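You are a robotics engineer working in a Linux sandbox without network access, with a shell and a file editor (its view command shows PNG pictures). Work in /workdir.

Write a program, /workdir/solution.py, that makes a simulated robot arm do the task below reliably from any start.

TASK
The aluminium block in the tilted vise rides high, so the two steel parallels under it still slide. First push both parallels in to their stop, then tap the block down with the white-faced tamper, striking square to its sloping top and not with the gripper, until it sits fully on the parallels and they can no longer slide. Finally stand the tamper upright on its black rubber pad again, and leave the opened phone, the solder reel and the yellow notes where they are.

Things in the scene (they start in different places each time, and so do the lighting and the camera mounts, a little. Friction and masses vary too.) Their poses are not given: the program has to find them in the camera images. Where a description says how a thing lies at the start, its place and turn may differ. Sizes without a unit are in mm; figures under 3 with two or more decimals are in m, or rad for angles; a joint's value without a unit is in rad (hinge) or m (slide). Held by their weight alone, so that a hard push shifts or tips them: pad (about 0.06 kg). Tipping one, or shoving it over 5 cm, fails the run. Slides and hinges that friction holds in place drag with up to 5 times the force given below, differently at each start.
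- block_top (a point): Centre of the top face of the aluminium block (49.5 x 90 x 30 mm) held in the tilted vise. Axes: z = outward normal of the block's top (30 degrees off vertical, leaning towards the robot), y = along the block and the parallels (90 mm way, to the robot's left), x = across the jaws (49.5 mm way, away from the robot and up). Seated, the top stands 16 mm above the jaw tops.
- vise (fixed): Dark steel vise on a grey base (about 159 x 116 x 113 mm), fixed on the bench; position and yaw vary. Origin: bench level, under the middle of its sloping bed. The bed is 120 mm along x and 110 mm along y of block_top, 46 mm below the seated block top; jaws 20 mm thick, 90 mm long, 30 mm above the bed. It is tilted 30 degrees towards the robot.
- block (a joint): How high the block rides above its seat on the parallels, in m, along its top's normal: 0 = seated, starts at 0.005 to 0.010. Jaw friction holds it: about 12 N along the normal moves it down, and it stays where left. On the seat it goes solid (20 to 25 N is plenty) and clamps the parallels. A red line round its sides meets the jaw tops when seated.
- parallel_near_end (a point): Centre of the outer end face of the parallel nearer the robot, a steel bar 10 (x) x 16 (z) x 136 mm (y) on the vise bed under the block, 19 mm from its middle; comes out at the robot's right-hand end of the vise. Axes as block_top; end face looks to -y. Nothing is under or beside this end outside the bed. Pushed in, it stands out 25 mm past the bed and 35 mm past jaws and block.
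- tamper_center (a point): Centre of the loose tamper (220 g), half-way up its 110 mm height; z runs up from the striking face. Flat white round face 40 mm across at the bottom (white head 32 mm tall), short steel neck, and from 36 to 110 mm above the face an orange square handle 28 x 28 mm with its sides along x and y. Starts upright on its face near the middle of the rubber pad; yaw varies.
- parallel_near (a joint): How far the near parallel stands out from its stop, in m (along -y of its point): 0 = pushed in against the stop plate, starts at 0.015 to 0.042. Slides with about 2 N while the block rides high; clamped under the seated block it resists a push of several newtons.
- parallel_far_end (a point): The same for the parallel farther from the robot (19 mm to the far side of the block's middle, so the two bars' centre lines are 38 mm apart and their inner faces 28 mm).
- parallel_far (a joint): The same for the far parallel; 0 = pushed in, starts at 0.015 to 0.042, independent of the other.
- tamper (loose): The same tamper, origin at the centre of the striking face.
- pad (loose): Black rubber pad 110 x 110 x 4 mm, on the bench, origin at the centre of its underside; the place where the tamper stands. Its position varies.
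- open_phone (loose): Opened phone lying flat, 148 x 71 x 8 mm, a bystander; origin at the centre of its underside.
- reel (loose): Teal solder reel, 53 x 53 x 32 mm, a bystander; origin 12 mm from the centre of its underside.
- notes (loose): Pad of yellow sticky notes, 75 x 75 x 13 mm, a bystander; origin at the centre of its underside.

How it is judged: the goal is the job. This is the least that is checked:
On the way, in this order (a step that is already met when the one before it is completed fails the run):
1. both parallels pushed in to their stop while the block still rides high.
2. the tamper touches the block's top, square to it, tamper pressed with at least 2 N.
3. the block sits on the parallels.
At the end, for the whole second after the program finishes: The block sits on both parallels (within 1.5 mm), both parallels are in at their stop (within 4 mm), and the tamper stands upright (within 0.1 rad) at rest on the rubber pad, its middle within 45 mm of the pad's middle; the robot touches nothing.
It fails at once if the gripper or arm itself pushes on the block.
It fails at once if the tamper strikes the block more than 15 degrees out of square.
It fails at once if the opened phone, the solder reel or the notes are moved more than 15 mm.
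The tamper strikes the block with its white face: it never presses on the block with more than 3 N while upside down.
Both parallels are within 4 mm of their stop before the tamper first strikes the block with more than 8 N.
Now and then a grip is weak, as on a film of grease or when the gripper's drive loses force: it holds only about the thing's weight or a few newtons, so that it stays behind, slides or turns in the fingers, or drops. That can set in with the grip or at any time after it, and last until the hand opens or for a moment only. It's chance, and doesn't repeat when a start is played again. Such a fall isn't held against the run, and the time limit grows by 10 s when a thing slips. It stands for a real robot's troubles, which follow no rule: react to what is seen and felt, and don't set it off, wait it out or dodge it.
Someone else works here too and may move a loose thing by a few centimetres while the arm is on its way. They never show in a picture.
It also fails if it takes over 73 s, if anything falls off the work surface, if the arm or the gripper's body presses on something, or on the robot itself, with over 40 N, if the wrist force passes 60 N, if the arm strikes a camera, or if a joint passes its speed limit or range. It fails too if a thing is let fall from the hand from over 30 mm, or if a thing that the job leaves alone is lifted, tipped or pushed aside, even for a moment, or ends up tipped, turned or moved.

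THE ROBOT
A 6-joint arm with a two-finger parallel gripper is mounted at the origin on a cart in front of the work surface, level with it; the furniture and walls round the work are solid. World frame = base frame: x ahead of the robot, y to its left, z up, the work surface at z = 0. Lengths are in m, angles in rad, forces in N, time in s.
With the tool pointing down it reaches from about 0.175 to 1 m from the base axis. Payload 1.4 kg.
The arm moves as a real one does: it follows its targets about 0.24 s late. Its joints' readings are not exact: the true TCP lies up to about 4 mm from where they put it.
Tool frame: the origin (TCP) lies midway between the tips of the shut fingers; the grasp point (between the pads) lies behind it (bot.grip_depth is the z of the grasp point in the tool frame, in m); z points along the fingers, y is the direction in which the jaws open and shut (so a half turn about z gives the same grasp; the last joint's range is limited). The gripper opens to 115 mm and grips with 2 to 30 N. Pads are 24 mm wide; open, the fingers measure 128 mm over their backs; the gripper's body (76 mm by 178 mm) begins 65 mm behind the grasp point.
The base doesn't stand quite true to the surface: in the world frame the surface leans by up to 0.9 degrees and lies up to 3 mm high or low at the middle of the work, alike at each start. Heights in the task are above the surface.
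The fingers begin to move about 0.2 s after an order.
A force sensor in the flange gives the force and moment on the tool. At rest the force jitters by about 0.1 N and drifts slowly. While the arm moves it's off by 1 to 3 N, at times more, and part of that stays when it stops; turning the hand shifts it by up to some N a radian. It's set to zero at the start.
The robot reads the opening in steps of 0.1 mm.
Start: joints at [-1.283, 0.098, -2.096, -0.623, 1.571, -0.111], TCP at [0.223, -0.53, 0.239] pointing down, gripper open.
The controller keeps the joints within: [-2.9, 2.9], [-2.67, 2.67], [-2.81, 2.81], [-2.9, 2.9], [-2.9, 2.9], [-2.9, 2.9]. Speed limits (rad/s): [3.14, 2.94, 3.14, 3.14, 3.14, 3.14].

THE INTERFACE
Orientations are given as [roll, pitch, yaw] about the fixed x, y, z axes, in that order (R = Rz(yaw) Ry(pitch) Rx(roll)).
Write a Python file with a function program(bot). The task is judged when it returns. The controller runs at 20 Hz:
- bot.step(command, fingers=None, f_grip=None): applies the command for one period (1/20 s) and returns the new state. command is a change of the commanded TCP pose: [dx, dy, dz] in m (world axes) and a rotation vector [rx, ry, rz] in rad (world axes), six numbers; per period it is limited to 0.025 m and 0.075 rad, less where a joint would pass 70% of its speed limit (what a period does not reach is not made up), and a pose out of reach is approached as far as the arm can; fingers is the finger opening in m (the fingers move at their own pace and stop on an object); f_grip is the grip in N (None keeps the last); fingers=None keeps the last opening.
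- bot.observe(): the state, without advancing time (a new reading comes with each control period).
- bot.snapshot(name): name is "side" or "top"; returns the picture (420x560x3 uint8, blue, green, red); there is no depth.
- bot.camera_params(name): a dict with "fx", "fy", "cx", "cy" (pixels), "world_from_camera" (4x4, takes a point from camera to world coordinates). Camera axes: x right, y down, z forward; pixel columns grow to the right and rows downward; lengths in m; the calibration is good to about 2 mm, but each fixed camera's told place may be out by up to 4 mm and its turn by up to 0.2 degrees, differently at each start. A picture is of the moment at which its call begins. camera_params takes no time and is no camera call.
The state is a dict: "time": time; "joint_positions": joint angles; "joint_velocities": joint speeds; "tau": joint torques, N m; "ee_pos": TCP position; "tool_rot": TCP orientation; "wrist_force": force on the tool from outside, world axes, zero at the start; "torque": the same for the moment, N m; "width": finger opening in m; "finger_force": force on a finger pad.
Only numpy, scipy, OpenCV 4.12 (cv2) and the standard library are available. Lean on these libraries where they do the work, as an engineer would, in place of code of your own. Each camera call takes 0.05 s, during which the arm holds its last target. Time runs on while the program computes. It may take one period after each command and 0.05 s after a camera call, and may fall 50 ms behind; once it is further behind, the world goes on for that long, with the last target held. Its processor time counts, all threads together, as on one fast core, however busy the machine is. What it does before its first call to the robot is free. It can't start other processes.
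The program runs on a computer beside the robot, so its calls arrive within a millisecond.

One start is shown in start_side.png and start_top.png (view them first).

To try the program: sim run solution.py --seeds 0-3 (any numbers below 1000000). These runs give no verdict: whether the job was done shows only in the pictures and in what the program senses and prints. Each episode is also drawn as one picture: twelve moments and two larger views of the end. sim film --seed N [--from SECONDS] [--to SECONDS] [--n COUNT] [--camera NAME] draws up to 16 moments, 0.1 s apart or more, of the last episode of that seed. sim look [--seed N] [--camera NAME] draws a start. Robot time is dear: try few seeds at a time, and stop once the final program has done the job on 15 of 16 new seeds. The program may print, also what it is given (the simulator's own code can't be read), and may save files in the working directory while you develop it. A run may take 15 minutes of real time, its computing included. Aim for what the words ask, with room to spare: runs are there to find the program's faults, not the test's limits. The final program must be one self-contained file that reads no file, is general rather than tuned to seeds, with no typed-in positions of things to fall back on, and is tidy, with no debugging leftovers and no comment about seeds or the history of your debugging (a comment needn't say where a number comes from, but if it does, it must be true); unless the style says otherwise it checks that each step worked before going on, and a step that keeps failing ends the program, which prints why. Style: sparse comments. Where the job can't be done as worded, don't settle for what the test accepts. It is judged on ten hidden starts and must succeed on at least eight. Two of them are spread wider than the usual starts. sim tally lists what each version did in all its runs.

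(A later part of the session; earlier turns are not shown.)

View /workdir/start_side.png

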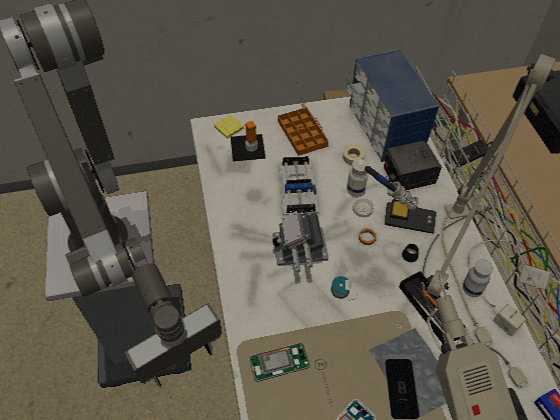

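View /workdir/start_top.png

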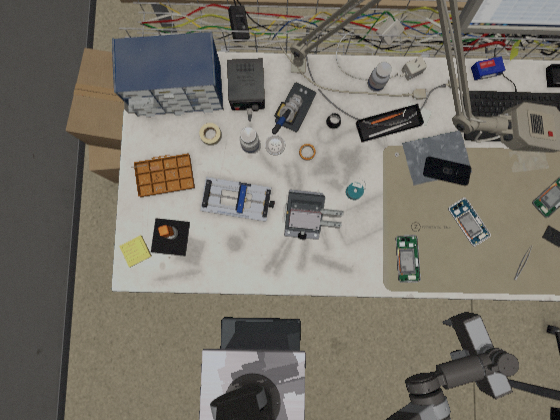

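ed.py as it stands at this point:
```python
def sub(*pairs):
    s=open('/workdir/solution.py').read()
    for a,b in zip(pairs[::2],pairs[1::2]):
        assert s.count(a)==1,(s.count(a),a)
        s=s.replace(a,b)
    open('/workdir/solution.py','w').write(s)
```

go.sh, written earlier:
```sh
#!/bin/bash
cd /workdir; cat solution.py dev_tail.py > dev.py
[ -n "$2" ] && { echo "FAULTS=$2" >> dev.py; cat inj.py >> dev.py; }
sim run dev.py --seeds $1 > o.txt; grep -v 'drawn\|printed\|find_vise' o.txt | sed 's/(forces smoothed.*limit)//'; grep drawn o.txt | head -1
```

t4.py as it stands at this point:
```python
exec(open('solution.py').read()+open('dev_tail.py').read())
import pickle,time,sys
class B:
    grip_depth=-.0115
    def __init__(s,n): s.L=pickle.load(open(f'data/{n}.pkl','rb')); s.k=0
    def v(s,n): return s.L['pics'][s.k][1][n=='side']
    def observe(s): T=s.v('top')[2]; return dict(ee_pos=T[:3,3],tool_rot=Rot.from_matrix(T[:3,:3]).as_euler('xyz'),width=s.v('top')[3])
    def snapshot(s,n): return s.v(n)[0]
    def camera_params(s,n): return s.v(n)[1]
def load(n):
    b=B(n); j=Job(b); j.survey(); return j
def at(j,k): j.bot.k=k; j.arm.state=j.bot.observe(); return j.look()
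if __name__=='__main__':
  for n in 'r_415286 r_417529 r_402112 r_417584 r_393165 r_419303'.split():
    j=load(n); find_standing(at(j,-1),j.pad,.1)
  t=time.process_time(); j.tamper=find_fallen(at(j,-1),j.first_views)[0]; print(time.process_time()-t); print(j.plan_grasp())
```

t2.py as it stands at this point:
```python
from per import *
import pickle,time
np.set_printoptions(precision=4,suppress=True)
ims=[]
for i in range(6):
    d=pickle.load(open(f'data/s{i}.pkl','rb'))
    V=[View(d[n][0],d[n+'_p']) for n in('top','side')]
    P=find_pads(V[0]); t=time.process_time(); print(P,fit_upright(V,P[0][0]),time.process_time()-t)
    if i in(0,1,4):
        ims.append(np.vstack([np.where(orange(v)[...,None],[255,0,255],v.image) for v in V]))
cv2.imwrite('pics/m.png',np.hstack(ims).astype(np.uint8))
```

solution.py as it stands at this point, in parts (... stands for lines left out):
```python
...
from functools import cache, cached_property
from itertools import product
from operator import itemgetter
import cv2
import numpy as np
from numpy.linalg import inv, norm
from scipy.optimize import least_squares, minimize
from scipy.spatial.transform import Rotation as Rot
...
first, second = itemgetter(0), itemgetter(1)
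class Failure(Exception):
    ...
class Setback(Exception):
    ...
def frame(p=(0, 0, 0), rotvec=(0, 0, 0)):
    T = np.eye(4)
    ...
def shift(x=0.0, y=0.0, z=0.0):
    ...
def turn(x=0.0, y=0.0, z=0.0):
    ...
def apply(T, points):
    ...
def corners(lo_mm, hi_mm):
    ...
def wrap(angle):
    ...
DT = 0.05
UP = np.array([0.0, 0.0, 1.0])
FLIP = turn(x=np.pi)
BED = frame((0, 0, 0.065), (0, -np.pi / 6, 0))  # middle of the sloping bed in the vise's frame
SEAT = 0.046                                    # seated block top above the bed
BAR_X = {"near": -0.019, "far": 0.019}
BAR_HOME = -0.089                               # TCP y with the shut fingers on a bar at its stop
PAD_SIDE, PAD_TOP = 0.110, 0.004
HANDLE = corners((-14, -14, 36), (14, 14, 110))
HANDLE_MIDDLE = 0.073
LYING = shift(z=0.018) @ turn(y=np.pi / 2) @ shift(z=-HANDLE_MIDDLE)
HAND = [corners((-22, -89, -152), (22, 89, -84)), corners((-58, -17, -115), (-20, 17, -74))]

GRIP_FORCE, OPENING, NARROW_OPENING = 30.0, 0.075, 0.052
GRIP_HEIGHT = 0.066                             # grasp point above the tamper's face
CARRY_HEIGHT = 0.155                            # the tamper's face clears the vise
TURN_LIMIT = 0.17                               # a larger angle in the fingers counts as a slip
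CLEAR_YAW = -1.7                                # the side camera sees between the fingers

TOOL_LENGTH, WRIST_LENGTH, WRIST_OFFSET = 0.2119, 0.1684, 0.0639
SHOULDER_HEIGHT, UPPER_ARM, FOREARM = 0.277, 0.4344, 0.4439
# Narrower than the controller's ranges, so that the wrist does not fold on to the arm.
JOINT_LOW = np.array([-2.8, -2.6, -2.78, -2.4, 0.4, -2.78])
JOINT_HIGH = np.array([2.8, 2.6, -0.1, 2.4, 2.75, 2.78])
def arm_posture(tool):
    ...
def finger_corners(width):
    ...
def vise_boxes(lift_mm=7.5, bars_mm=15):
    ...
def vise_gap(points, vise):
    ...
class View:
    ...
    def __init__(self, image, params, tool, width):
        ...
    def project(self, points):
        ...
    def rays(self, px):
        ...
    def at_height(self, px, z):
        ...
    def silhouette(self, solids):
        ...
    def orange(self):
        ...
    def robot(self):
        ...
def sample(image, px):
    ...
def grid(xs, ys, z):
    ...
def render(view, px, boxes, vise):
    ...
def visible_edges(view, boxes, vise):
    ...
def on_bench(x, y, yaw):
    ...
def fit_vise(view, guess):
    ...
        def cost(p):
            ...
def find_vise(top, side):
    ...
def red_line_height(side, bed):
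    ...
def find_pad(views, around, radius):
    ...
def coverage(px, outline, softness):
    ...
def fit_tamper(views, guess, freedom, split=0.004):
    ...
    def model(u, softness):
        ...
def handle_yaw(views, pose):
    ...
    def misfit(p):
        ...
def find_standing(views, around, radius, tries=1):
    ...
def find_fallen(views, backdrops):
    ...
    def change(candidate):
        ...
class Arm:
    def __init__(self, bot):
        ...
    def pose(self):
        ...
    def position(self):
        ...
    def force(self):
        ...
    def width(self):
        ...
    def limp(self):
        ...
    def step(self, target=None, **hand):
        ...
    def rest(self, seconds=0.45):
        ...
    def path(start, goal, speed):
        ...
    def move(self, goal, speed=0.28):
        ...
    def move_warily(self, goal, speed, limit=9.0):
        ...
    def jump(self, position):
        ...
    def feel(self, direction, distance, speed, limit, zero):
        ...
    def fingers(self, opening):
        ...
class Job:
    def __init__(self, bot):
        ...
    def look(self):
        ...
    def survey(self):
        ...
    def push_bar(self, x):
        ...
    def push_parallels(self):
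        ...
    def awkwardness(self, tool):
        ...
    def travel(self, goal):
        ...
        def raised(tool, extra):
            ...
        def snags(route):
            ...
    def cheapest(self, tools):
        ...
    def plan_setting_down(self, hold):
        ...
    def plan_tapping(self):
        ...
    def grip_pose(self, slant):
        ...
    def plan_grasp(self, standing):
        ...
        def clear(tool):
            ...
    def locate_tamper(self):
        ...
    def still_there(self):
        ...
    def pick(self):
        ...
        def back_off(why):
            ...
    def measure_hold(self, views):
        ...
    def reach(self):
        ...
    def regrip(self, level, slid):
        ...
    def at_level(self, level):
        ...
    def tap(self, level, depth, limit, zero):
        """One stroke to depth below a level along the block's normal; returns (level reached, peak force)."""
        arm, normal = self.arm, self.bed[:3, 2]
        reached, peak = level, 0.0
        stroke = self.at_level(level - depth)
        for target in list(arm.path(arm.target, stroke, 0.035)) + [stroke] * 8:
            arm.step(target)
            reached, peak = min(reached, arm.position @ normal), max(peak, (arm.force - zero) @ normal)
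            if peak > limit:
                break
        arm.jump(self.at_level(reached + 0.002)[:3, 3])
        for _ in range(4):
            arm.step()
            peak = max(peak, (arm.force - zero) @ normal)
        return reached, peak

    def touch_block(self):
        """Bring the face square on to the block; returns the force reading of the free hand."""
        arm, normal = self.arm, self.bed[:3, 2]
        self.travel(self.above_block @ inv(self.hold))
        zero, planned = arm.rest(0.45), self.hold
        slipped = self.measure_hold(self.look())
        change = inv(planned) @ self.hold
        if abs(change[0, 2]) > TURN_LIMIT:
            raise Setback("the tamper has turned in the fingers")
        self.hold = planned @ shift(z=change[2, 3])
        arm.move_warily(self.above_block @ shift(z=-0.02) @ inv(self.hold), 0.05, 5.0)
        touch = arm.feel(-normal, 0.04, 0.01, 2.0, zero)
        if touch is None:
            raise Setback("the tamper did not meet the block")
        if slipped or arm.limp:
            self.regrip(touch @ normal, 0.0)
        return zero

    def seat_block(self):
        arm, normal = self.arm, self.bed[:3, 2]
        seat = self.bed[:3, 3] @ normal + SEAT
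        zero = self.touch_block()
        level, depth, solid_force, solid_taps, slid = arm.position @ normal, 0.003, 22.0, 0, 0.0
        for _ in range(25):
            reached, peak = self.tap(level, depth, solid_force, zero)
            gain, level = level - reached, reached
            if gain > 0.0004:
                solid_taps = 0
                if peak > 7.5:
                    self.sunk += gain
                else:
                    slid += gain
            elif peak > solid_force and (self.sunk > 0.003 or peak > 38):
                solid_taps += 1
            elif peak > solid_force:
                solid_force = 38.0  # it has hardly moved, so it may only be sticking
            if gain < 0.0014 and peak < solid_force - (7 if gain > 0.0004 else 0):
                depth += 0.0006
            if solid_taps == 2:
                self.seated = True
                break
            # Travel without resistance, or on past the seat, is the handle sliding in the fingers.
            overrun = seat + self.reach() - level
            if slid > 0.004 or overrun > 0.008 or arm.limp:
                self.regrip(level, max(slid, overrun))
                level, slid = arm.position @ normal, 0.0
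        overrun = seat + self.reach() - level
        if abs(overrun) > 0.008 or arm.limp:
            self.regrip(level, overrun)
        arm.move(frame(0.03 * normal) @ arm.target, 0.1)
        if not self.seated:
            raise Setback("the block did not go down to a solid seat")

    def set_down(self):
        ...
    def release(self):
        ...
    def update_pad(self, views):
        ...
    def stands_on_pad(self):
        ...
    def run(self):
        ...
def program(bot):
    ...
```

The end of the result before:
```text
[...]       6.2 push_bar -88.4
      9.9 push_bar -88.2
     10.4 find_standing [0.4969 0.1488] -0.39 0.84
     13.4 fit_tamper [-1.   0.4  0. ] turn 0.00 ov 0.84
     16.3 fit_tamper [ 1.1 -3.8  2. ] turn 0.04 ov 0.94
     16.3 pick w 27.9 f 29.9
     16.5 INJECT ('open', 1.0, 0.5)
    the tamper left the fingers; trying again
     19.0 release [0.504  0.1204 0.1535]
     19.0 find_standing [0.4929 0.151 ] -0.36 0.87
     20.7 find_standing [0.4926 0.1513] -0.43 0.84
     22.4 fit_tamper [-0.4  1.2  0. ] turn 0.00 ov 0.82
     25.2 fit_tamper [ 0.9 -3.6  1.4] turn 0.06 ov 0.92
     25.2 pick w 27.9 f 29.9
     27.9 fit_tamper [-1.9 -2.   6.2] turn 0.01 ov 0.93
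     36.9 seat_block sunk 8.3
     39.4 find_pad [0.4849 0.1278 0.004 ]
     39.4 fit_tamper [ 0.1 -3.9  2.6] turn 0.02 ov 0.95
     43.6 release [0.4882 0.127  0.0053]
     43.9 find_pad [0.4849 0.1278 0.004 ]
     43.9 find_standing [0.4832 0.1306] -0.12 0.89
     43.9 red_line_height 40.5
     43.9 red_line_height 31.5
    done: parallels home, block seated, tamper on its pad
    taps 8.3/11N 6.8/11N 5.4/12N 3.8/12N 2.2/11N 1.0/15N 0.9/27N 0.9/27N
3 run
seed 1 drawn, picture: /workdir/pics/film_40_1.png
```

```bash
cd /workdir; cat > a3.py <<'E'
exec(open('/workdir/t4.py').read().split("if __name")[0].replace("+open('dev_tail.py').read()",""))
np.set_printoptions(precision=1,suppress=True,linewidth=200)
j=load(sys.argv[1]); L=j.bot.L['log']; a,b,n=map(float,sys.argv[2:5]); p=j.arm.position.copy()
for i,(c,s) in enumerate(L):
    p+=c[:3]
    if a<=s['time']<=b and i%n==0: print('%.2f'%s['time'],apply(inv(j.bed),p)*1e3,apply(inv(j.bed),s['ee_pos'])*1e3,s['wrist_force']@j.bed[:3,:3],s['torque']@j.bed[:3,:3]*10)
v=at(j,4); u=j.bed[:3,3]+[-.04,0,.08]
cv2.imwrite('pics/m.png',np.hstack([cv2.resize(cv2.getRectSubPix(w.image,(101,101),tuple(np.round(w.project(u)))),None,fx=6,fy=6,interpolation=2) for w in v]))
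E
python3 a3.py r_419343 19.3 23.5 4;python3 a3.py r_419343 23.5 26.2 1
```

View /workdir/pics/m.png

```text
19.57 [ -3.9  -0.  135. ] [ -2.6  -0.8 142.4] [-4.3  1.7 -1.1] [0.8 2.9 0.4]
19.77 [ -3.9  -0.  122. ] [ -2.7  -1.2 136.6] [-4.3  0.8 -0.7] [0.5 2.7 0.3]
19.97 [ -3.9  -0.  121.2] [ -4.7  -0.7 124.7] [-4.9  1.  -0.5] [0.6 2.8 0.4]
20.17 [ -3.9  -0.  121.2] [ -3.4  -0.7 122.5] [-3.6  1.4 -0.3] [0.4 2.5 0. ]
20.37 [ -3.9  -0.  119.2] [ -2.5  -0.8 122.5] [-3.9  1.5 -1. ] [0.5 2.5 0.2]
20.57 [ -3.9  -0.  117.2] [ -2.9  -0.8 120.5] [-4.2  0.8 -0.2] [0.3 2.8 0.2]
20.77 [ -3.9  -0.  115.2] [ -3.   -0.7 118.4] [-4.   0.9  0.1] [0.5 2.8 0.1]
20.97 [ -3.9  -0.  113.2] [ -3.   -0.7 116.4] [-4.1  1.4  0.1] [0.6 2.8 0.3]
21.17 [ -3.9  -0.  111.2] [ -3.   -0.7 114.4] [-4.4  0.8  0. ] [0.6 2.7 0.1]
21.37 [ -3.9  -0.  109.2] [ -3.   -0.7 112.4] [-4.   1.  -0.6] [0.5 2.7 0.3]
21.57 [ -3.9  -0.  107.2] [ -3.   -0.7 110.4] [-4.4  1.3 -0.7] [0.6 2.7 0.3]
21.77 [ -2.8  -0.8 106.7] [ -2.6  -0.9 109.1] [-5.7  2.8  7.5] [ 2.5 11.8 -0.9]
21.97 [ -2.8  -0.8 106.7] [ -1.8  -1.3 108.6] [-6.   2.8  9.9] [ 2.8 13.7 -0.9]
22.17 [ -2.8  -0.8 106.7] [ -1.7  -1.5 107.9] [-5.8  3.3  9.4] [ 3.9 12.9 -1.3]
22.37 [ -2.8  -0.8 109.9] [ -2.1  -1.3 108.2] [-4.3  0.9 -1. ] [0.4 2.9 0.1]
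22.57 [ -2.8  -0.8 104.9] [ -0.9  -1.4 110.3] [-4.2  1.4 -0.4] [0.3 2.7 0.3]
22.77 [ -2.8  -0.8 104.9] [ -1.7  -1.6 107.5] [-3.8  3.6 10.2] [ 4.3 10.7 -1.3]
22.97 [ -2.8  -0.8 104.9] [ -1.8  -1.7 106.2] [-4.1  3.3 10.3] [ 5.3  9.5 -1.7]
23.17 [ -2.8  -0.8 108.2] [ -2.5  -1.5 106.4] [-4.2  1.4 -0.8] [0.6 2.8 0.3]
23.37 [ -2.8  -0.8 103.2] [ -1.5  -1.5 108.5] [-4.3  0.9 -0.8] [0.2 2.8 0.3]
23.52 [ -2.8  -0.8 103.2] [ -2.   -1.7 106.7] [-4.7  0.9 -1.4] [0.3 2.9 0.3]
23.57 [ -2.8  -0.8 103.2] [ -2.2  -1.7 105.8] [-5.1  3.7 10.3] [ 4.5 11.5 -1.2]
23.62 [ -2.8  -0.8 103.2] [ -2.2  -1.7 105.1] [-4.9  3.3  9.4] [ 3.5 11.2 -1.1]
23.67 [ -2.8  -0.8 103.2] [ -2.2  -1.7 104.7] [-4.7  2.7  9.5] [ 3.2 11.4 -0.9]
23.72 [ -2.8  -0.8 103.2] [ -2.2  -1.7 104.5] [-5.   2.9  9.2] [ 3.  11.5 -0.9]
23.77 [ -2.8  -0.8 103.2] [ -2.2  -1.7 104.4] [-4.9  3.1  9.4] [ 3.1 11.8 -1.1]
23.82 [ -2.8  -0.8 106.4] [ -2.2  -1.7 104.3] [-5.3  3.2  9.2] [ 3.2 12.  -1. ]
23.87 [ -2.8  -0.8 106.4] [ -2.2  -1.7 104.3] [-5.   3.   8.8] [ 3.  11.6 -0.9]
23.92 [ -2.8  -0.8 106.4] [ -2.2  -1.7 104.4] [-4.   1.   0.1] [-0.2  3.2  0.5]
23.97 [ -2.8  -0.8 106.4] [ -2.6  -1.5 104.6] [-4.7  1.5 -1.8] [0.6 3.  0.3]
24.02 [ -2.8  -0.8 106.4] [ -2.5  -1.4 105.2] [-5.1  0.9 -1.3] [0.3 3.3 0.4]
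24.07 [ -2.8  -0.8 105.1] [ -2.   -1.5 105.9] [-4.8  0.6 -1.2] [0.4 2.8 0.1]
24.12 [ -2.8  -0.8 102.6] [ -1.6  -1.5 106.5] [-3.9  1.1 -0.7] [0.5 2.9 0.1]
24.17 [ -2.8  -0.8 101.4] [ -1.4  -1.5 106.7] [-4.   1.1 -0.5] [0.3 2.5 0.1]
24.22 [ -2.8  -0.8 101.4] [ -1.4  -1.5 106.5] [-4.4  1.4 -0.6] [0.5 2.9 0.1]
24.27 [ -2.8  -0.8 101.4] [ -1.4  -1.6 105.9] [-4.   1.7 -0.3] [0.6 2.7 0.2]
24.32 [ -2.8  -0.8 101.4] [ -1.8  -1.7 104.9] [-3.8  1.2  0.1] [0.3 2.8 0.2]
24.37 [ -2.8  -0.8 101.4] [ -2.1  -1.7 104. ] [-4.6  3.2 10.8] [ 3.8 10.9 -1.1]
24.42 [ -2.8  -0.8 101.4] [ -2.1  -1.7 103.3] [-4.7  2.9  9.7] [ 3.3 10.8 -1. ]
24.47 [ -2.8  -0.8 101.4] [ -2.1  -1.7 102.9] [-5.2  2.  10. ] [ 2.7 10.8 -1.1]
24.52 [ -2.8  -0.8 101.4] [ -2.1  -1.7 102.7] [-5.7  2.5 13. ] [ 3.7 14.3 -1.4]
24.57 [ -2.8  -0.8 101.4] [ -2.   -1.7 102.7] [-7.   3.4 16.6] [ 4.6 19.2 -1.5]
24.62 [ -2.8  -0.8 104.7] [ -1.9  -1.7 102.7] [-7.4  3.6 16.8] [ 4.8 19.8 -1.9]
24.67 [ -2.8  -0.8 104.7] [ -1.9  -1.7 102.7] [-7.4  3.5 16.8] [ 4.9 19.8 -2. ]
24.72 [ -2.8  -0.8 104.7] [ -2.   -1.7 102.7] [-5.3  0.4  4.7] [ 0.1  7.9 -0.1]
24.77 [ -2.8  -0.8 104.7] [ -2.4  -1.5 103. ] [-5.   0.9 -0.8] [0.4 3.1 0.3]
24.82 [ -2.8  -0.8 104.7] [ -2.4  -1.4 103.4] [-4.2  0.9 -0.6] [0.3 2.7 0.1]
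24.87 [ -2.8  -0.8 103.4] [ -2.   -1.4 104.1] [-4.   1.1 -0.8] [0.5 2.6 0.2]
24.92 [ -2.8  -0.8 100.9] [ -1.7  -1.4 104.6] [-3.3  1.1 -0.9] [0.5 2.6 0.2]
24.97 [-2.8 -0.8 99.7] [ -1.5  -1.4 104.9] [-3.3  1.1 -0.2] [0.4 2.4 0.1]
25.02 [-2.8 -0.8 99.7] [ -1.6  -1.4 104.7] [-3.4  0.7 -0.5] [0.5 2.7 0.1]
25.07 [-2.8 -0.8 99.7] [ -1.5  -1.5 104.1] [-4.1  0.3 -0. ] [0.3 2.6 0.1]
25.12 [-2.8 -0.8 99.7] [ -1.9  -1.6 103.1] [-4.1  1.1 -0.2] [0.4 2.6 0.2]
25.17 [-2.8 -0.8 99.7] [ -1.7  -1.5 102.4] [-8.   8.9 33.9] [14.  31.6 -4.7]
25.22 [ -2.8  -0.8 104.4] [ -1.2  -1.7 102.2] [-10.3   9.4  45.7] [15.1 44.4 -5.2]
25.27 [ -2.8  -0.8 104.4] [ -1.1  -1.8 102.1] [-9.9  8.7 41.5] [12.9 40.2 -4.4]
25.32 [ -2.8  -0.8 104.4] [ -1.3  -1.8 102.2] [-4.8  3.6 16.9] [ 3.4 15.1 -1.2]
25.37 [ -2.8  -0.8 104.4] [ -1.9  -1.5 102.4] [-3.5  1.4  0.2] [0.6 2.7 0.1]
25.42 [ -2.8  -0.8 104.4] [ -2.4  -1.2 102.8] [-3.9  0.9 -0.5] [0.6 2.7 0.1]
25.47 [ -2.8  -0.8 103.2] [ -2.1  -1.3 103.5] [-3.5  0.7 -0. ] [0.6 2.6 0.2]
25.52 [ -2.8  -0.8 100.7] [ -1.7  -1.3 104.1] [-3.7  1.4  0.5] [0.5 2.6 0.1]
25.57 [-2.8 -0.8 99.4] [ -1.5  -1.4 104.4] [-3.6  1.   0.8] [0.4 2.4 0.3]
25.62 [-2.8 -0.8 99.4] [ -1.6  -1.4 104.2] [-4.4  0.6  0.5] [0.6 2.9 0.3]
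25.67 [-2.8 -0.8 99.4] [ -1.6  -1.5 103.7] [-4.1  0.9  0.2] [0.6 2.6 0.4]
25.72 [-2.8 -0.8 99.4] [ -2.   -1.6 102.8] [-4.1  1.  -0.4] [0.5 2.3 0.2]
25.77 [-2.8 -0.8 99.4] [ -1.9  -1.6 102.1] [-12.2  10.6  48.8] [18.4 49.2 -6. ]
25.82 [ -2.8  -0.8 104.1] [ -1.3  -1.9 102. ] [-11.7   8.9  46.6] [15.1 46.5 -4.5]
25.87 [ -2.8  -0.8 104.1] [ -1.2  -2.  102. ] [-13.1  10.4  50.1] [17.3 51.3 -5.3]
25.92 [ -2.8  -0.8 104.1] [ -1.4  -1.9 102.1] [-7.5  5.4 23.3] [ 7.1 23.1 -1.9]
25.97 [ -2.8  -0.8 104.1] [ -1.8  -1.7 102.3] [-4.2  1.  -0.1] [0.2 2.5 0.3]
26.02 [ -2.8  -0.8 104.1] [ -2.4  -1.4 102.6] [-4.6  1.1 -1.2] [0.5 2.9 0.3]
26.07 [ -2.8  -0.8 105.6] [ -2.3  -1.4 103.2] [-4.5  1.4 -0.8] [0.6 2.6 0.2]
26.12 [ -2.8  -0.8 109.8] [ -1.9  -1.4 103.8] [-4.5  0.7 -1. ] [0.4 2.7 0.2]
26.17 [ -2.8  -0.8 115.8] [ -1.9  -1.4 104.4] [-4.8  1.  -0.8] [0.5 2.7 0.3]
```

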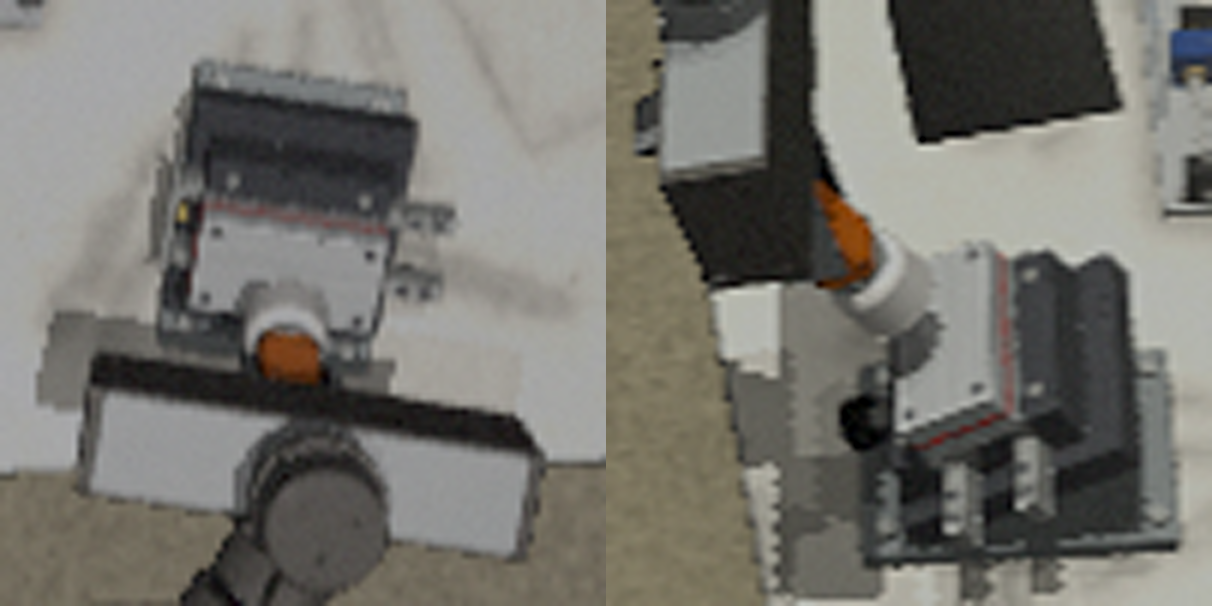

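```bash
cd /workdir; python3 - <<'E'
from ed import sub
s=open('solution.py').read()
def between(a,b): return s[s.index(a):s.index(b)]
sub(between('    def tap(','        arm.jump(self.at_level(reached'),'''    def tap(self, level, limit, zero):
        """One short, force-limited stroke on the block from a level; returns (level reached, peak force)."""
        arm, normal = self.arm, self.bed[:3, 2]
        reached, peak = level, 0.0
        for depth in np.arange(0.0, 0.009, TAP_SPEED * DT):
            arm.step(self.at_level(level - depth))
            reached, peak = min(reached, arm.position @ normal), max(peak, (arm.force - zero) @ normal)
            if peak > limit or level - reached > 0.0025:
                break
''',
'''            arm.step()
            peak = max(peak, (arm.force - zero) @ normal)
''','''            reached, peak = min(reached, arm.position @ normal), max(peak, (arm.force - zero) @ normal)
            arm.step()
''',
between('        level, depth, solid_force','            # Travel without'),'''        level, limit, solid_taps, slid = arm.position @ normal, SEATING_FORCE, 0, 0.0
        for _ in range(16):
            reached, peak = self.tap(level, limit, zero)
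            gain, level = level - reached, reached
            if peak > 7.5:
                self.sunk += gain
            else:
                slid += gain
            solid_taps = solid_taps + 1 if peak > limit else 0
            if solid_taps and self.sunk < 0.003 and limit == SEATING_FORCE:
                limit, solid_taps = 36.0, 0  # it has hardly moved, so it may only be sticking
            if solid_taps >= 2 and gain < 0.0004:
                self.seated = True
                break
''',
'arm.feel(-normal, 0.04, 0.01, 2.0, zero)','arm.feel(-normal, 0.04, 0.008, 2.0, zero)',
'CARRY_HEIGHT = 0.155 ','TAP_SPEED, SEATING_FORCE = 0.005, 22.0\nCARRY_HEIGHT = 0.155 ',
'TURN_LIMIT = 0.17 ','TURN_LIMIT = 0.19 ')
E
./go.sh 7,4,10
```

```bash
cd /workdir; sed -n '/^# -* motion/,$p' solution.py; awk 'length>120' solution.py; python3 -m pyflakes solution.py 2>&1 | head
```

```text
seed 7: ran (36.0 s, 0.7 s of it while the program computed)
  peaks : {'wrist_N': 29.52, 'joint_speed': 0.54}
    r_419343
      0.0 find_standing [0.4997 0.1059] -0.27 0.87
      0.0 find_pad [0.4937 0.1059 0.004 ]
      6.0 push_bar -88.4
      9.7 push_bar -88.3
     10.2 find_standing [0.4998 0.1061] -0.26 0.86
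     13.1 fit_tamper [-0.7  3.4  0. ] turn 0.00 ov 0.90
     15.9 fit_tamper [-0.1 -3.   1.4] turn 0.04 ov 0.96
     15.9 pick w 27.9 f 29.8
     19.3 fit_tamper [-0.7  0.3  3.9] turn 0.12 ov 0.95
     26.7 seat_block sunk 7.4
     29.8 find_pad [0.4937 0.1029 0.004 ]
     29.8 fit_tamper [-0.2 -1.7  0.7] turn 0.04 ov 0.91
     34.1 release [0.4943 0.1053 0.0052]
     34.4 find_pad [0.4937 0.1029 0.004 ]
     34.4 find_standing [0.4922 0.1065] -0.15 0.86
     34.4 red_line_height 40.0
     34.4 red_line_height 32.5
    done: parallels home, block seated, tamper on its pad
    taps 10.2/12N 7.1/11N 5.9/32N 5.9/31N
seed 4: ran (34.71 s, 0.71 s of it while the program computed)
  peaks : {'wrist_N': 24.92, 'joint_speed': 0.61}
    r_419303
      0.0 find_standing [0.4924 0.0239] -0.14 0.85
      0.0 find_pad [0.4834 0.0299 0.004 ]
      6.2 push_bar -86.3
     10.1 push_bar -85.8
     10.6 find_standing [0.4921 0.024 ] -0.15 0.87
     13.3 fit_tamper [-1.5 -0.8  0. ] turn 0.00 ov 0.84
     16.1 fit_tamper [-0.2 -5.2  4.2] turn 0.00 ov 0.95
     16.1 pick w 27.8 f 30.0
     18.1 fit_tamper [ 1.2 -2.2  8.3] turn -0.03 ov 0.89
     26.8 seat_block sunk 7.7
     28.6 find_pad [0.4804 0.0299 0.004 ]
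     28.6 fit_tamper [-0.3 -4.4  3.8] turn -0.00 ov 0.96
     32.8 release [0.4841 0.0289 0.0052]
     33.1 find_pad [0.4804 0.0299 0.004 ]
     33.1 find_standing [0.4779 0.0287] -0.17 0.82
     33.1 red_line_height 39.5
     33.1 red_line_height 31.5
    done: parallels home, block seated, tamper on its pad
    taps 3.9/12N 1.0/11N -0.7/25N -0.7/25N
seed 10: ran (33.86 s, 0.76 s of it while the program computed)
  peaks : {'wrist_N': 24.33, 'joint_speed': 0.56}
    r_405633
      0.0 find_standing [0.4723 0.0216] -0.01 0.85
      0.0 find_pad [0.4783 0.0366 0.004 ]
      5.8 push_bar -91.4
      9.4 push_bar -91.2
      9.9 find_standing [0.4725 0.0212] -0.01 0.86
     12.5 fit_tamper [-1.1 -0.4  0. ] turn 0.00 ov 0.88
     15.3 fit_tamper [-0.4 -2.2  1.6] turn 0.07 ov 0.97
     15.3 pick w 28.1 f 29.7
     17.5 fit_tamper [ 1.2 -0.9  8.2] turn 0.00 ov 0.95
     25.6 seat_block sunk 6.7
     27.7 find_pad [0.4783 0.0366 0.004 ]
     27.7 fit_tamper [-0.  -3.   4.9] turn -0.03 ov 0.94
     32.0 release [0.479  0.0357 0.0051]
     32.3 find_pad [0.4783 0.0366 0.004 ]
     32.3 find_standing [0.4747 0.0353] -0.15 0.87
     32.3 red_line_height 38.0
     32.3 red_line_height 31.5
    done: parallels home, block seated, tamper on its pad
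    taps 4.2/11N 1.0/11N 0.7/26N 0.6/26N
3 run
seed 4 drawn, picture: /workdir/pics/film_43_4.png
```

```text
# ------------------------------------------------------------------ motion

class Arm:
    def __init__(self, bot):
        self.bot = bot
        self.state = bot.observe()
        self.target = self.pose
        self.carrying = False

    @property
    def pose(self):
        return frame(self.state["ee_pos"], Rot.from_euler("xyz", self.state["tool_rot"]).as_rotvec())

    @property
    def position(self):
        return np.array(self.state["ee_pos"])

    @property
    def force(self):
        return np.array(self.state["wrist_force"])

    @property
    def width(self):
        return self.state["width"]

    @property
    def limp(self):
        return self.state["finger_force"] < 0.7 * GRIP_FORCE

    def step(self, target=None, **hand):
        target = self.target if target is None else target
        spin = Rot.from_matrix(target[:3, :3] @ self.target[:3, :3].T).as_rotvec()
        self.state = self.bot.step(np.r_[target[:3, 3] - self.target[:3, 3], spin], **hand)
        self.target = target
        if self.carrying and self.width < 0.02:
            self.carrying = False
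            raise Setback("the tamper left the fingers")

    def rest(self, seconds=0.45):
        """Hold still; returns the force reading at the end."""
        readings = []
        for _ in range(round(seconds / DT)):
            self.step()
            readings.append(self.force)
        # What the controller cut from a command is lost, so a standing arm says where the target is.
        error = inv(self.pose) @ self.target - np.eye(4)
        standing = seconds >= 0.3 and np.abs(self.state["joint_velocities"]).max() < 0.03
        if standing and (norm(error[:3, 3]) > 0.008 or norm(error[:3, :3]) > 0.06):
            self.target = self.pose
        return np.mean(readings[-3:], axis=0)

    @staticmethod
    def path(start, goal, speed):
        """Eased straight path whose turn keeps to the last joint's range."""
        ends = []
        for T in (start, goal):
            angles = Rot.from_matrix((T @ FLIP)[:3, :3]).as_euler("YXZ")
            joints = arm_posture(T)[0]
            heading = joints[0] - joints[5]
            ends.append(np.r_[T[:3, 3], angles[:2], heading + wrap(angles[2] - heading)])
        change = ends[1] - ends[0]
        distance = norm(change[:3])
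        steps = int(max(distance / speed, norm(change[3:]) / 0.85, 1.5 * np.sqrt(distance)) / DT) + 1
        for k in range(1, steps + 1):
            p = ends[0] + change * (1 - np.cos(np.pi * k / steps)) / 2
            yield frame(p[:3], Rot.from_euler("YXZ", p[3:]).as_rotvec()) @ FLIP

    def move(self, goal, speed=0.28):
        for target in self.path(self.target, goal, speed):
            self.step(target)

    def move_warily(self, goal, speed, limit=9.0):
        """Move without turning; backs off and returns False if something is in the way."""
        zero, way = self.force, goal[:3, 3] - self.target[:3, 3]
        for target in list(self.path(self.target, goal, speed)) + [goal] * 7:
            self.step(target)
            if norm(self.force - zero) > limit:
                self.jump(self.position - 0.008 * way / norm(way))
                self.rest()
                return False
        return True

    def jump(self, position):
        """Bring the target to a position as fast as the controller takes it."""
        while norm(gap := position - self.target[:3, 3]) > 1e-6:
            self.step(frame(gap * min(1, 0.022 / norm(gap))) @ self.target)

    def feel(self, direction, distance, speed, limit, zero):
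        """Advance until resisted with limit; returns where that was, or None."""
        last = 0.0
        for _ in range(int(distance / speed / DT)):
            self.step(frame(direction * speed * DT) @ self.target)
            push = (zero - self.force) @ direction
            if min(push, last) > limit or push > limit + 2:
                touch = self.position
                self.jump(touch)
                return touch
            last = push
        return None

    def fingers(self, opening):
        """Open or shut the fingers and wait until they stop."""
        self.step(fingers=opening, f_grip=GRIP_FORCE)
        self.rest(0.3)
        for _ in range(20):
            before = self.width
            self.rest(0.1)
            if abs(self.width - before) < 3e-4:
                break


# --------------------------------------------------------------------- job

class Job:
    def __init__(self, bot):
        self.bot, self.arm = bot, Arm(bot)
        self.first_views = []
        self.vise = self.bed = self.pad = self.tamper = None
        self.slant = self.above_block = None
        self.hold = None  # the tamper's pose in the tool frame
        self.sunk, self.seated = 0.0, False

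    def look(self):
        views = [View(self.bot.snapshot(name), self.bot.camera_params(name), self.arm.pose, self.arm.width)
                 for name in ("top", "side")]
        for view, earlier in zip(views, self.first_views):
            view.eye, view.clutter = earlier.eye, earlier.clutter
        return views

    def survey(self):
        top, side = views = self.look()
        from_top, from_side = find_vise(top, side)
        self.vise = on_bench(*(from_top + from_side) / 2)
        self.bed = self.vise @ BED
        # Share the cameras' disagreement about the vise between them.
        top.eye[:2] += (from_side - from_top)[:2] / 2
        side.eye[:2] -= (from_side - from_top)[:2] / 2
        self.tamper, overlap = find_standing(views, self.vise[:3, 3], 0.7, tries=3)
        if overlap < 0.5:
            raise Failure("the tamper is not to be seen")
        self.pad = find_pad(views, self.tamper[:3, 3], 0.06)
        if self.pad is None:
            raise Failure("the rubber pad is not to be seen under the tamper")
        for view in views:
            tamper = cv2.dilate(view.silhouette([apply(self.tamper, HANDLE)]), np.ones((7, 7))) > 0
            view.clutter = cv2.dilate((view.orange & ~tamper).astype(np.uint8), np.ones((3, 3))) > 0
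        self.first_views = views
        self.slant, self.above_block = self.plan_tapping()

    def push_bar(self, x):
        """Push along one parallel until it is solid; returns the y reached on the bed, or None."""
        arm, along = self.arm, self.bed[:3, 1]
        start = self.bed @ shift(x, BAR_HOME - 0.056, -0.005) @ FLIP
        arm.move(start, 0.15)
        zero = arm.rest(0.35)
        arm.move(start, 0.05)
        touch = arm.feel(along, 0.046, 0.035, 15.0, zero)
        if touch is None:
            touch = arm.feel(along, 0.034, 0.016, 15.0, zero)
        arm.move(start, 0.15)
        return None if touch is None else apply(inv(self.bed), touch)[1]

    def push_parallels(self):
        self.arm.step(fingers=0.0, f_grip=GRIP_FORCE)
        self.arm.move(shift(z=0.08) @ self.bed @ shift(BAR_X["near"], BAR_HOME - 0.06) @ FLIP)
        stops = {}
        for aside in (0.0, 0.006, -0.006):
            for name, x in BAR_X.items():
                if name not in stops:
                    y = self.push_bar(x + aside)
                    if y is not None and abs(y - BAR_HOME) < 0.011:
                        stops[name] = y
            if len(stops) == 2:
                # Both rest on one stop plate, so their ends must be level.
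                if abs(stops["near"] - stops["far"]) < 0.0025:
                    self.arm.move(shift(z=0.11) @ self.arm.target)
                    return
                stops = {}
            print("the parallels are not both home; pushing again")
        raise Failure("the parallels do not go in to their stop")

    def awkwardness(self, tool):
        """Cost of a hand pose; infinite if out of the joints' range or too near the bench or vise."""
        joints, links = arm_posture(tool)
        if np.any(joints < JOINT_LOW) or np.any(joints > JOINT_HIGH) or tool[2, 2] > 0.01:
            return np.inf
        body = np.vstack([links, apply(tool, np.vstack([HAND[0] * (1, k, 1) for k in (1, 0.6, 0.2)] + [HAND[1]]))])
        gaps = np.minimum(body[:, 2], vise_gap(body, self.vise))
        room = min(gaps[:4].min() - 0.05, gaps[4:].min())
        if room < 0.007:
            return np.inf
        lean = np.arccos(min(1, -tool[2, 2]))
        return 3 * lean**2 + 0.3 * abs(joints[0] - joints[5] - CLEAR_YAW) + 40 * max(0, 0.025 - room)

    def travel(self, goal):
        """Go to a hand pose by way of a height at which hand and tamper pass over the vise."""
        def raised(tool, extra):
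            lowest = (tool @ self.hold if self.arm.carrying else tool)[2, 3]
            return shift(z=max(0, CARRY_HEIGHT + extra - lowest)) @ tool

        def snags(route):
            poses = [T for a, b in zip(route, route[1:]) for T in list(Arm.path(a, b, 1.0))[::5]]
            return sum(np.isinf(self.awkwardness(T)) for T in poses)

        start = self.arm.target
        route = [raised(start, 0), raised(goal, 0)]
        if norm((goal - start)[:2, 3]) < 0.06 and norm((goal - start)[:3, 2]) < 0.3:
            route = [shift(z=max(0, goal[2, 3] - start[2, 3])) @ start]
        elif max(start[2, 2], goal[2, 2]) > -0.85 or snags(route):
            high = [raised(start, 0.06), raised(goal, 0.06)]
            plumb = frame((high[0] + high[1])[:3, 3] / 2, CLEAR_YAW * UP) @ FLIP
            route = min((high, [high[0], plumb, high[1]]), key=snags)
        for pose in route + [goal]:
            self.arm.move(pose)

    def cheapest(self, tools):
        return min(((self.awkwardness(tool), tool) for tool in tools), key=first, default=(np.inf, None))

    def plan_setting_down(self, hold):
        """(cost, hand pose) for standing the tamper on the pad, or laying it there if the hold forbids that."""
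        stance = np.eye(4) if hold[2, 2] < 0.25 else LYING
        return self.cheapest(frame(self.pad, yaw * UP) @ stance @ inv(hold)
                             for yaw in CLEAR_YAW + np.arange(12) * np.pi / 6)

    def plan_tapping(self):
        """Slant of the grasp and the tamper's pose above the block; a vise close to the robot needs a slant."""
        for slant, yaw in ((0, -np.pi / 2), (0.35, 0), (-0.35, 0), (0.52, 0), (-0.52, 0)):
            above = self.bed @ shift(z=SEAT + 0.04) @ turn(z=yaw)
            if np.isfinite(self.awkwardness(above @ self.grip_pose(slant))):
                return slant, above
        raise Failure("the block is out of the arm's reach")

    def grip_pose(self, slant):
        """The hand's pose in the tamper's frame."""
        return shift(z=GRIP_HEIGHT) @ turn(y=slant) @ FLIP @ shift(z=-self.bot.grip_depth)

    def plan_grasp(self, standing):
        """Hand pose on the handle, and the hold that results."""
        def clear(tool):
            fingers = apply(tool, np.vstack(finger_corners(NARROW_OPENING)))
            return tool[2, 2] < -0.6 and vise_gap(fingers, self.vise).min() > 0

        to_stand, to_shift = np.radians([0, 30, 45, 60, 75, 90]), np.radians([120, 135])
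        choices = [(np.r_[slants, -slants], twists) for slants in (to_stand, to_shift) for twists in ([0], [0.3, -0.3])]
        for slants, twists in [([self.slant], [0])] if standing else choices:
            plans = []
            for grip in map(self.grip_pose, slants):
                tools = (self.tamper @ turn(z=k * np.pi / 2 + twist) @ grip for k in range(4) for twist in twists)
                cost, tool = self.cheapest(filter(clear, tools))
                if np.isfinite(cost):
                    plans.append((cost + self.plan_setting_down(inv(grip))[0], tool, inv(grip)))
            if plans and np.isfinite(min(map(first, plans))):
                return min(plans, key=first)[1:]
        raise Failure("the tamper is where the hand cannot take it")

    def locate_tamper(self):
        """Find the tamper, drawing the arm aside if it is in the cameras' way."""
        for aside in (None, 0.22, -0.22):
            if aside:
                self.travel(frame((*self.tamper[:2, 3] + (-0.04, aside), 0.24), CLEAR_YAW * UP) @ FLIP)
                self.arm.rest(0.3)
            views = self.look()
            pose, overlap = find_standing(views, self.tamper[:3, 3], 0.1)
            if overlap < 0.74:
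                fallen, fallen_overlap = find_fallen(views, self.first_views)
                if fallen_overlap > overlap and (fallen[2, 2] < 0.9 or overlap < 0.4):
                    pose, overlap = fallen, fallen_overlap
            if overlap > 0.55:
                self.tamper = pose
                whole = apply(pose, corners((-20, -20, 0), (20, 20, 110)))
                if max(view.robot[view.silhouette([whole]) > 0].mean() for view in views) < 0.05:
                    return
        if overlap <= 0.55:
            raise Failure("the tamper is not to be seen")

    def still_there(self):
        freedom = np.r_[0.02 * (np.abs(self.tamper[2, :3]) < 0.9), 0, 0, 0]
        pose, overlap = fit_tamper(self.look(), self.tamper, freedom, 0.002)
        return overlap > 0.5 and norm(pose[:3, 3] - self.tamper[:3, 3]) < 0.006

    def pick(self):
        """Take the tamper by its handle; returns whether it was standing."""
        arm = self.arm
        for _ in range(4):
            self.locate_tamper()
            standing = self.tamper[2, 2] > 0.95
            grasp, self.hold = self.plan_grasp(standing)
            opening = OPENING if standing else NARROW_OPENING
            hover = grasp @ shift(z=-0.08)
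            arm.step(fingers=opening)
            self.travel(hover)
            arm.rest(0.3)
            if not standing or self.still_there():
                break
            print("the tamper has been moved; looking again")
        else:
            raise Setback("the tamper is not where it was seen")

        def back_off(why):
            arm.fingers(opening)
            arm.move(hover)
            return Setback(why)

        if not arm.move_warily(grasp @ shift(z=0 if standing else -0.013), 0.08 if standing else 0.05):
            raise back_off("the hand met something on its way to the handle")
        if not standing and arm.feel(grasp[:3, 2], 0.012, 0.012, 3.0, arm.rest(0.15)) is not None:
            arm.move(arm.target @ shift(z=-0.002))
        arm.fingers(0.0)
        if not 0.025 < arm.width < (0.034 if standing else 0.038) or arm.limp:
            raise back_off("the fingers did not close firmly on the handle")
        arm.carrying = True
        arm.move(shift(z=0.02) @ arm.target, 0.06)
        if standing:
            arm.rest(0.35)
            if self.measure_hold(self.look()) or arm.limp:
                arm.feel(-UP, 0.02, 0.012, 2.0, arm.rest(0.15))
                arm.carrying = False
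                raise back_off("the grip does not hold the tamper")
        return standing

    def measure_hold(self, views):
        """Update the tamper's pose in the hand if it has clearly changed; returns whether it has."""
        tool = self.arm.pose
        pose, _ = fit_tamper(views, tool @ self.hold, (0.004, 0.004, 0.03, 0, 0.3, 0), 0.002)
        change = inv(tool @ self.hold) @ pose
        slid = apply(change, HANDLE_MIDDLE * UP)[2] - HANDLE_MIDDLE
        turned = abs(change[0, 2]) > TURN_LIMIT
        if -0.007 < slid < 0.014 and not turned:
            return False
        guess = pose if turned else tool @ self.hold @ shift(z=slid)
        pose, overlap = fit_tamper(views, guess, (0.004, 0.004, 0.03, 0, 0.3 * turned, 0), 0.002)
        if overlap > 0.5:
            self.hold = inv(tool) @ pose
        return overlap > 0.5

    def reach(self):
        """Height of the TCP above the tamper's face, along the tamper."""
        return inv(self.hold)[2, 3]

    def regrip(self, level, slid):
        """Rest the tamper on the block and take its handle afresh, making good the distance it slid."""
        arm = self.arm
        self.hold = self.hold @ shift(z=slid)
        if self.slant:
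            # No finger lies downhill of the handle, so the hand cannot open here.
            arm.move(self.at_level(level + 0.03), 0.1)
            raise Setback("the grip is weak")
        print("the grip is weak; taking the handle afresh")
        face = level - 0.001 - self.reach()
        arm.move(self.at_level(face + self.reach()))
        arm.fingers(0.044)
        self.hold = inv(self.grip_pose(0))
        arm.move(self.at_level(face + self.reach()), 0.06)
        arm.fingers(0.0)

    def at_level(self, level):
        """The present target, moved along the block's normal to a level."""
        normal = self.bed[:3, 2]
        return frame(normal * (level - self.arm.target[:3, 3] @ normal)) @ self.arm.target

    def tap(self, level, limit, zero):
        """One short, force-limited stroke on the block from a level; returns (level reached, peak force)."""
        arm, normal = self.arm, self.bed[:3, 2]
        reached, peak = level, 0.0
        for depth in np.arange(0.0, 0.009, TAP_SPEED * DT):
            arm.step(self.at_level(level - depth))
            reached, peak = min(reached, arm.position @ normal), max(peak, (arm.force - zero) @ normal)
            if peak > limit or level - reached > 0.0025:
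                break
        arm.jump(self.at_level(reached + 0.002)[:3, 3])
        for _ in range(4):
            reached, peak = min(reached, arm.position @ normal), max(peak, (arm.force - zero) @ normal)
            arm.step()
        return reached, peak

    def touch_block(self):
        """Bring the face square on to the block; returns the force reading of the free hand."""
        arm, normal = self.arm, self.bed[:3, 2]
        self.travel(self.above_block @ inv(self.hold))
        zero, planned = arm.rest(0.45), self.hold
        slipped = self.measure_hold(self.look())
        change = inv(planned) @ self.hold
        if abs(change[0, 2]) > TURN_LIMIT:
            raise Setback("the tamper has turned in the fingers")
        self.hold = planned @ shift(z=change[2, 3])
        arm.move_warily(self.above_block @ shift(z=-0.02) @ inv(self.hold), 0.05, 5.0)
        touch = arm.feel(-normal, 0.04, 0.008, 2.0, zero)
        if touch is None:
            raise Setback("the tamper did not meet the block")
        if slipped or arm.limp:
            self.regrip(touch @ normal, 0.0)
        return zero

    def seat_block(self):
        arm, normal = self.arm, self.bed[:3, 2]
        seat = self.bed[:3, 3] @ normal + SEAT
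        zero = self.touch_block()
        level, limit, solid_taps, slid = arm.position @ normal, SEATING_FORCE, 0, 0.0
        for _ in range(16):
            reached, peak = self.tap(level, limit, zero)
            gain, level = level - reached, reached
            if peak > 7.5:
                self.sunk += gain
            else:
                slid += gain
            solid_taps = solid_taps + 1 if peak > limit else 0
            if solid_taps and self.sunk < 0.003 and limit == SEATING_FORCE:
                limit, solid_taps = 36.0, 0  # it has hardly moved, so it may only be sticking
            if solid_taps >= 2 and gain < 0.0004:
                self.seated = True
                break
            # Travel without resistance, or on past the seat, is the handle sliding in the fingers.
            overrun = seat + self.reach() - level
            if slid > 0.004 or overrun > 0.008 or arm.limp:
                self.regrip(level, max(slid, overrun))
                level, slid = arm.position @ normal, 0.0
        overrun = seat + self.reach() - level
        if abs(overrun) > 0.008 or arm.limp:
            self.regrip(level, overrun)
        arm.move(frame(0.03 * normal) @ arm.target, 0.1)
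        if not self.seated:
            raise Setback("the block did not go down to a solid seat")

    def set_down(self):
        """Put the held tamper on the middle of the pad and draw the hand back."""
        arm = self.arm
        for _ in range(3):
            self.travel(shift(z=0.03) @ self.plan_setting_down(self.hold)[1])
            zero = arm.rest(0.4)
            views, before = self.look(), self.pad
            self.update_pad(views)
            if not self.measure_hold(views) and norm(self.pad - before) < 0.008:
                break
        arm.move_warily(shift(z=-0.019) @ arm.target, 0.035, 4.0)
        if arm.feel(-UP, 0.03, 0.008, 2.0, zero) is None:
            print("no firm contact with the pad")
        arm.rest(0.15)
        self.release()

    def release(self):
        self.tamper = self.arm.pose @ self.hold
        self.arm.carrying = False
        self.arm.fingers(OPENING)
        self.arm.move(self.arm.target @ shift(z=-0.095), 0.15)

    def update_pad(self, views):
        pad = find_pad(views, self.pad, 0.09)
        if pad is not None:
            self.pad = pad

    def stands_on_pad(self):
        self.arm.rest(0.3)
        views = self.look()
        self.update_pad(views)
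        pose, overlap = find_standing(views, self.pad, 0.07)
        return overlap > 0.6 and norm(pose[:2, 3] - self.pad[:2]) < 0.03

    def run(self):
        self.survey()
        self.push_parallels()
        for _ in range(8):
            try:
                if not self.arm.carrying:
                    # A fallen tamper is stood on the pad before it is used.
                    if self.pick() and not self.seated:
                        self.seat_block()
                self.set_down()
            except Setback as setback:
                print(f"{setback}; trying again")
                if self.arm.carrying:
                    continue
                if self.arm.width < 0.02:
                    self.release()
            if self.seated and self.stands_on_pad():
                break
        else:
            raise Failure("too many setbacks with the tamper")
        seen = red_line_height(self.first_views[1], self.bed) - red_line_height(self.look()[1], self.bed)
        if max(seen, self.sunk) < 0.003:
            raise Failure("the block feels solid but has not come down")


def program(bot):
    try:
        Job(bot).run()
        print("done: parallels home, block seated, tamper on its pad")
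    except Failure as failure:
        print(f"stopped: {failure}")
```

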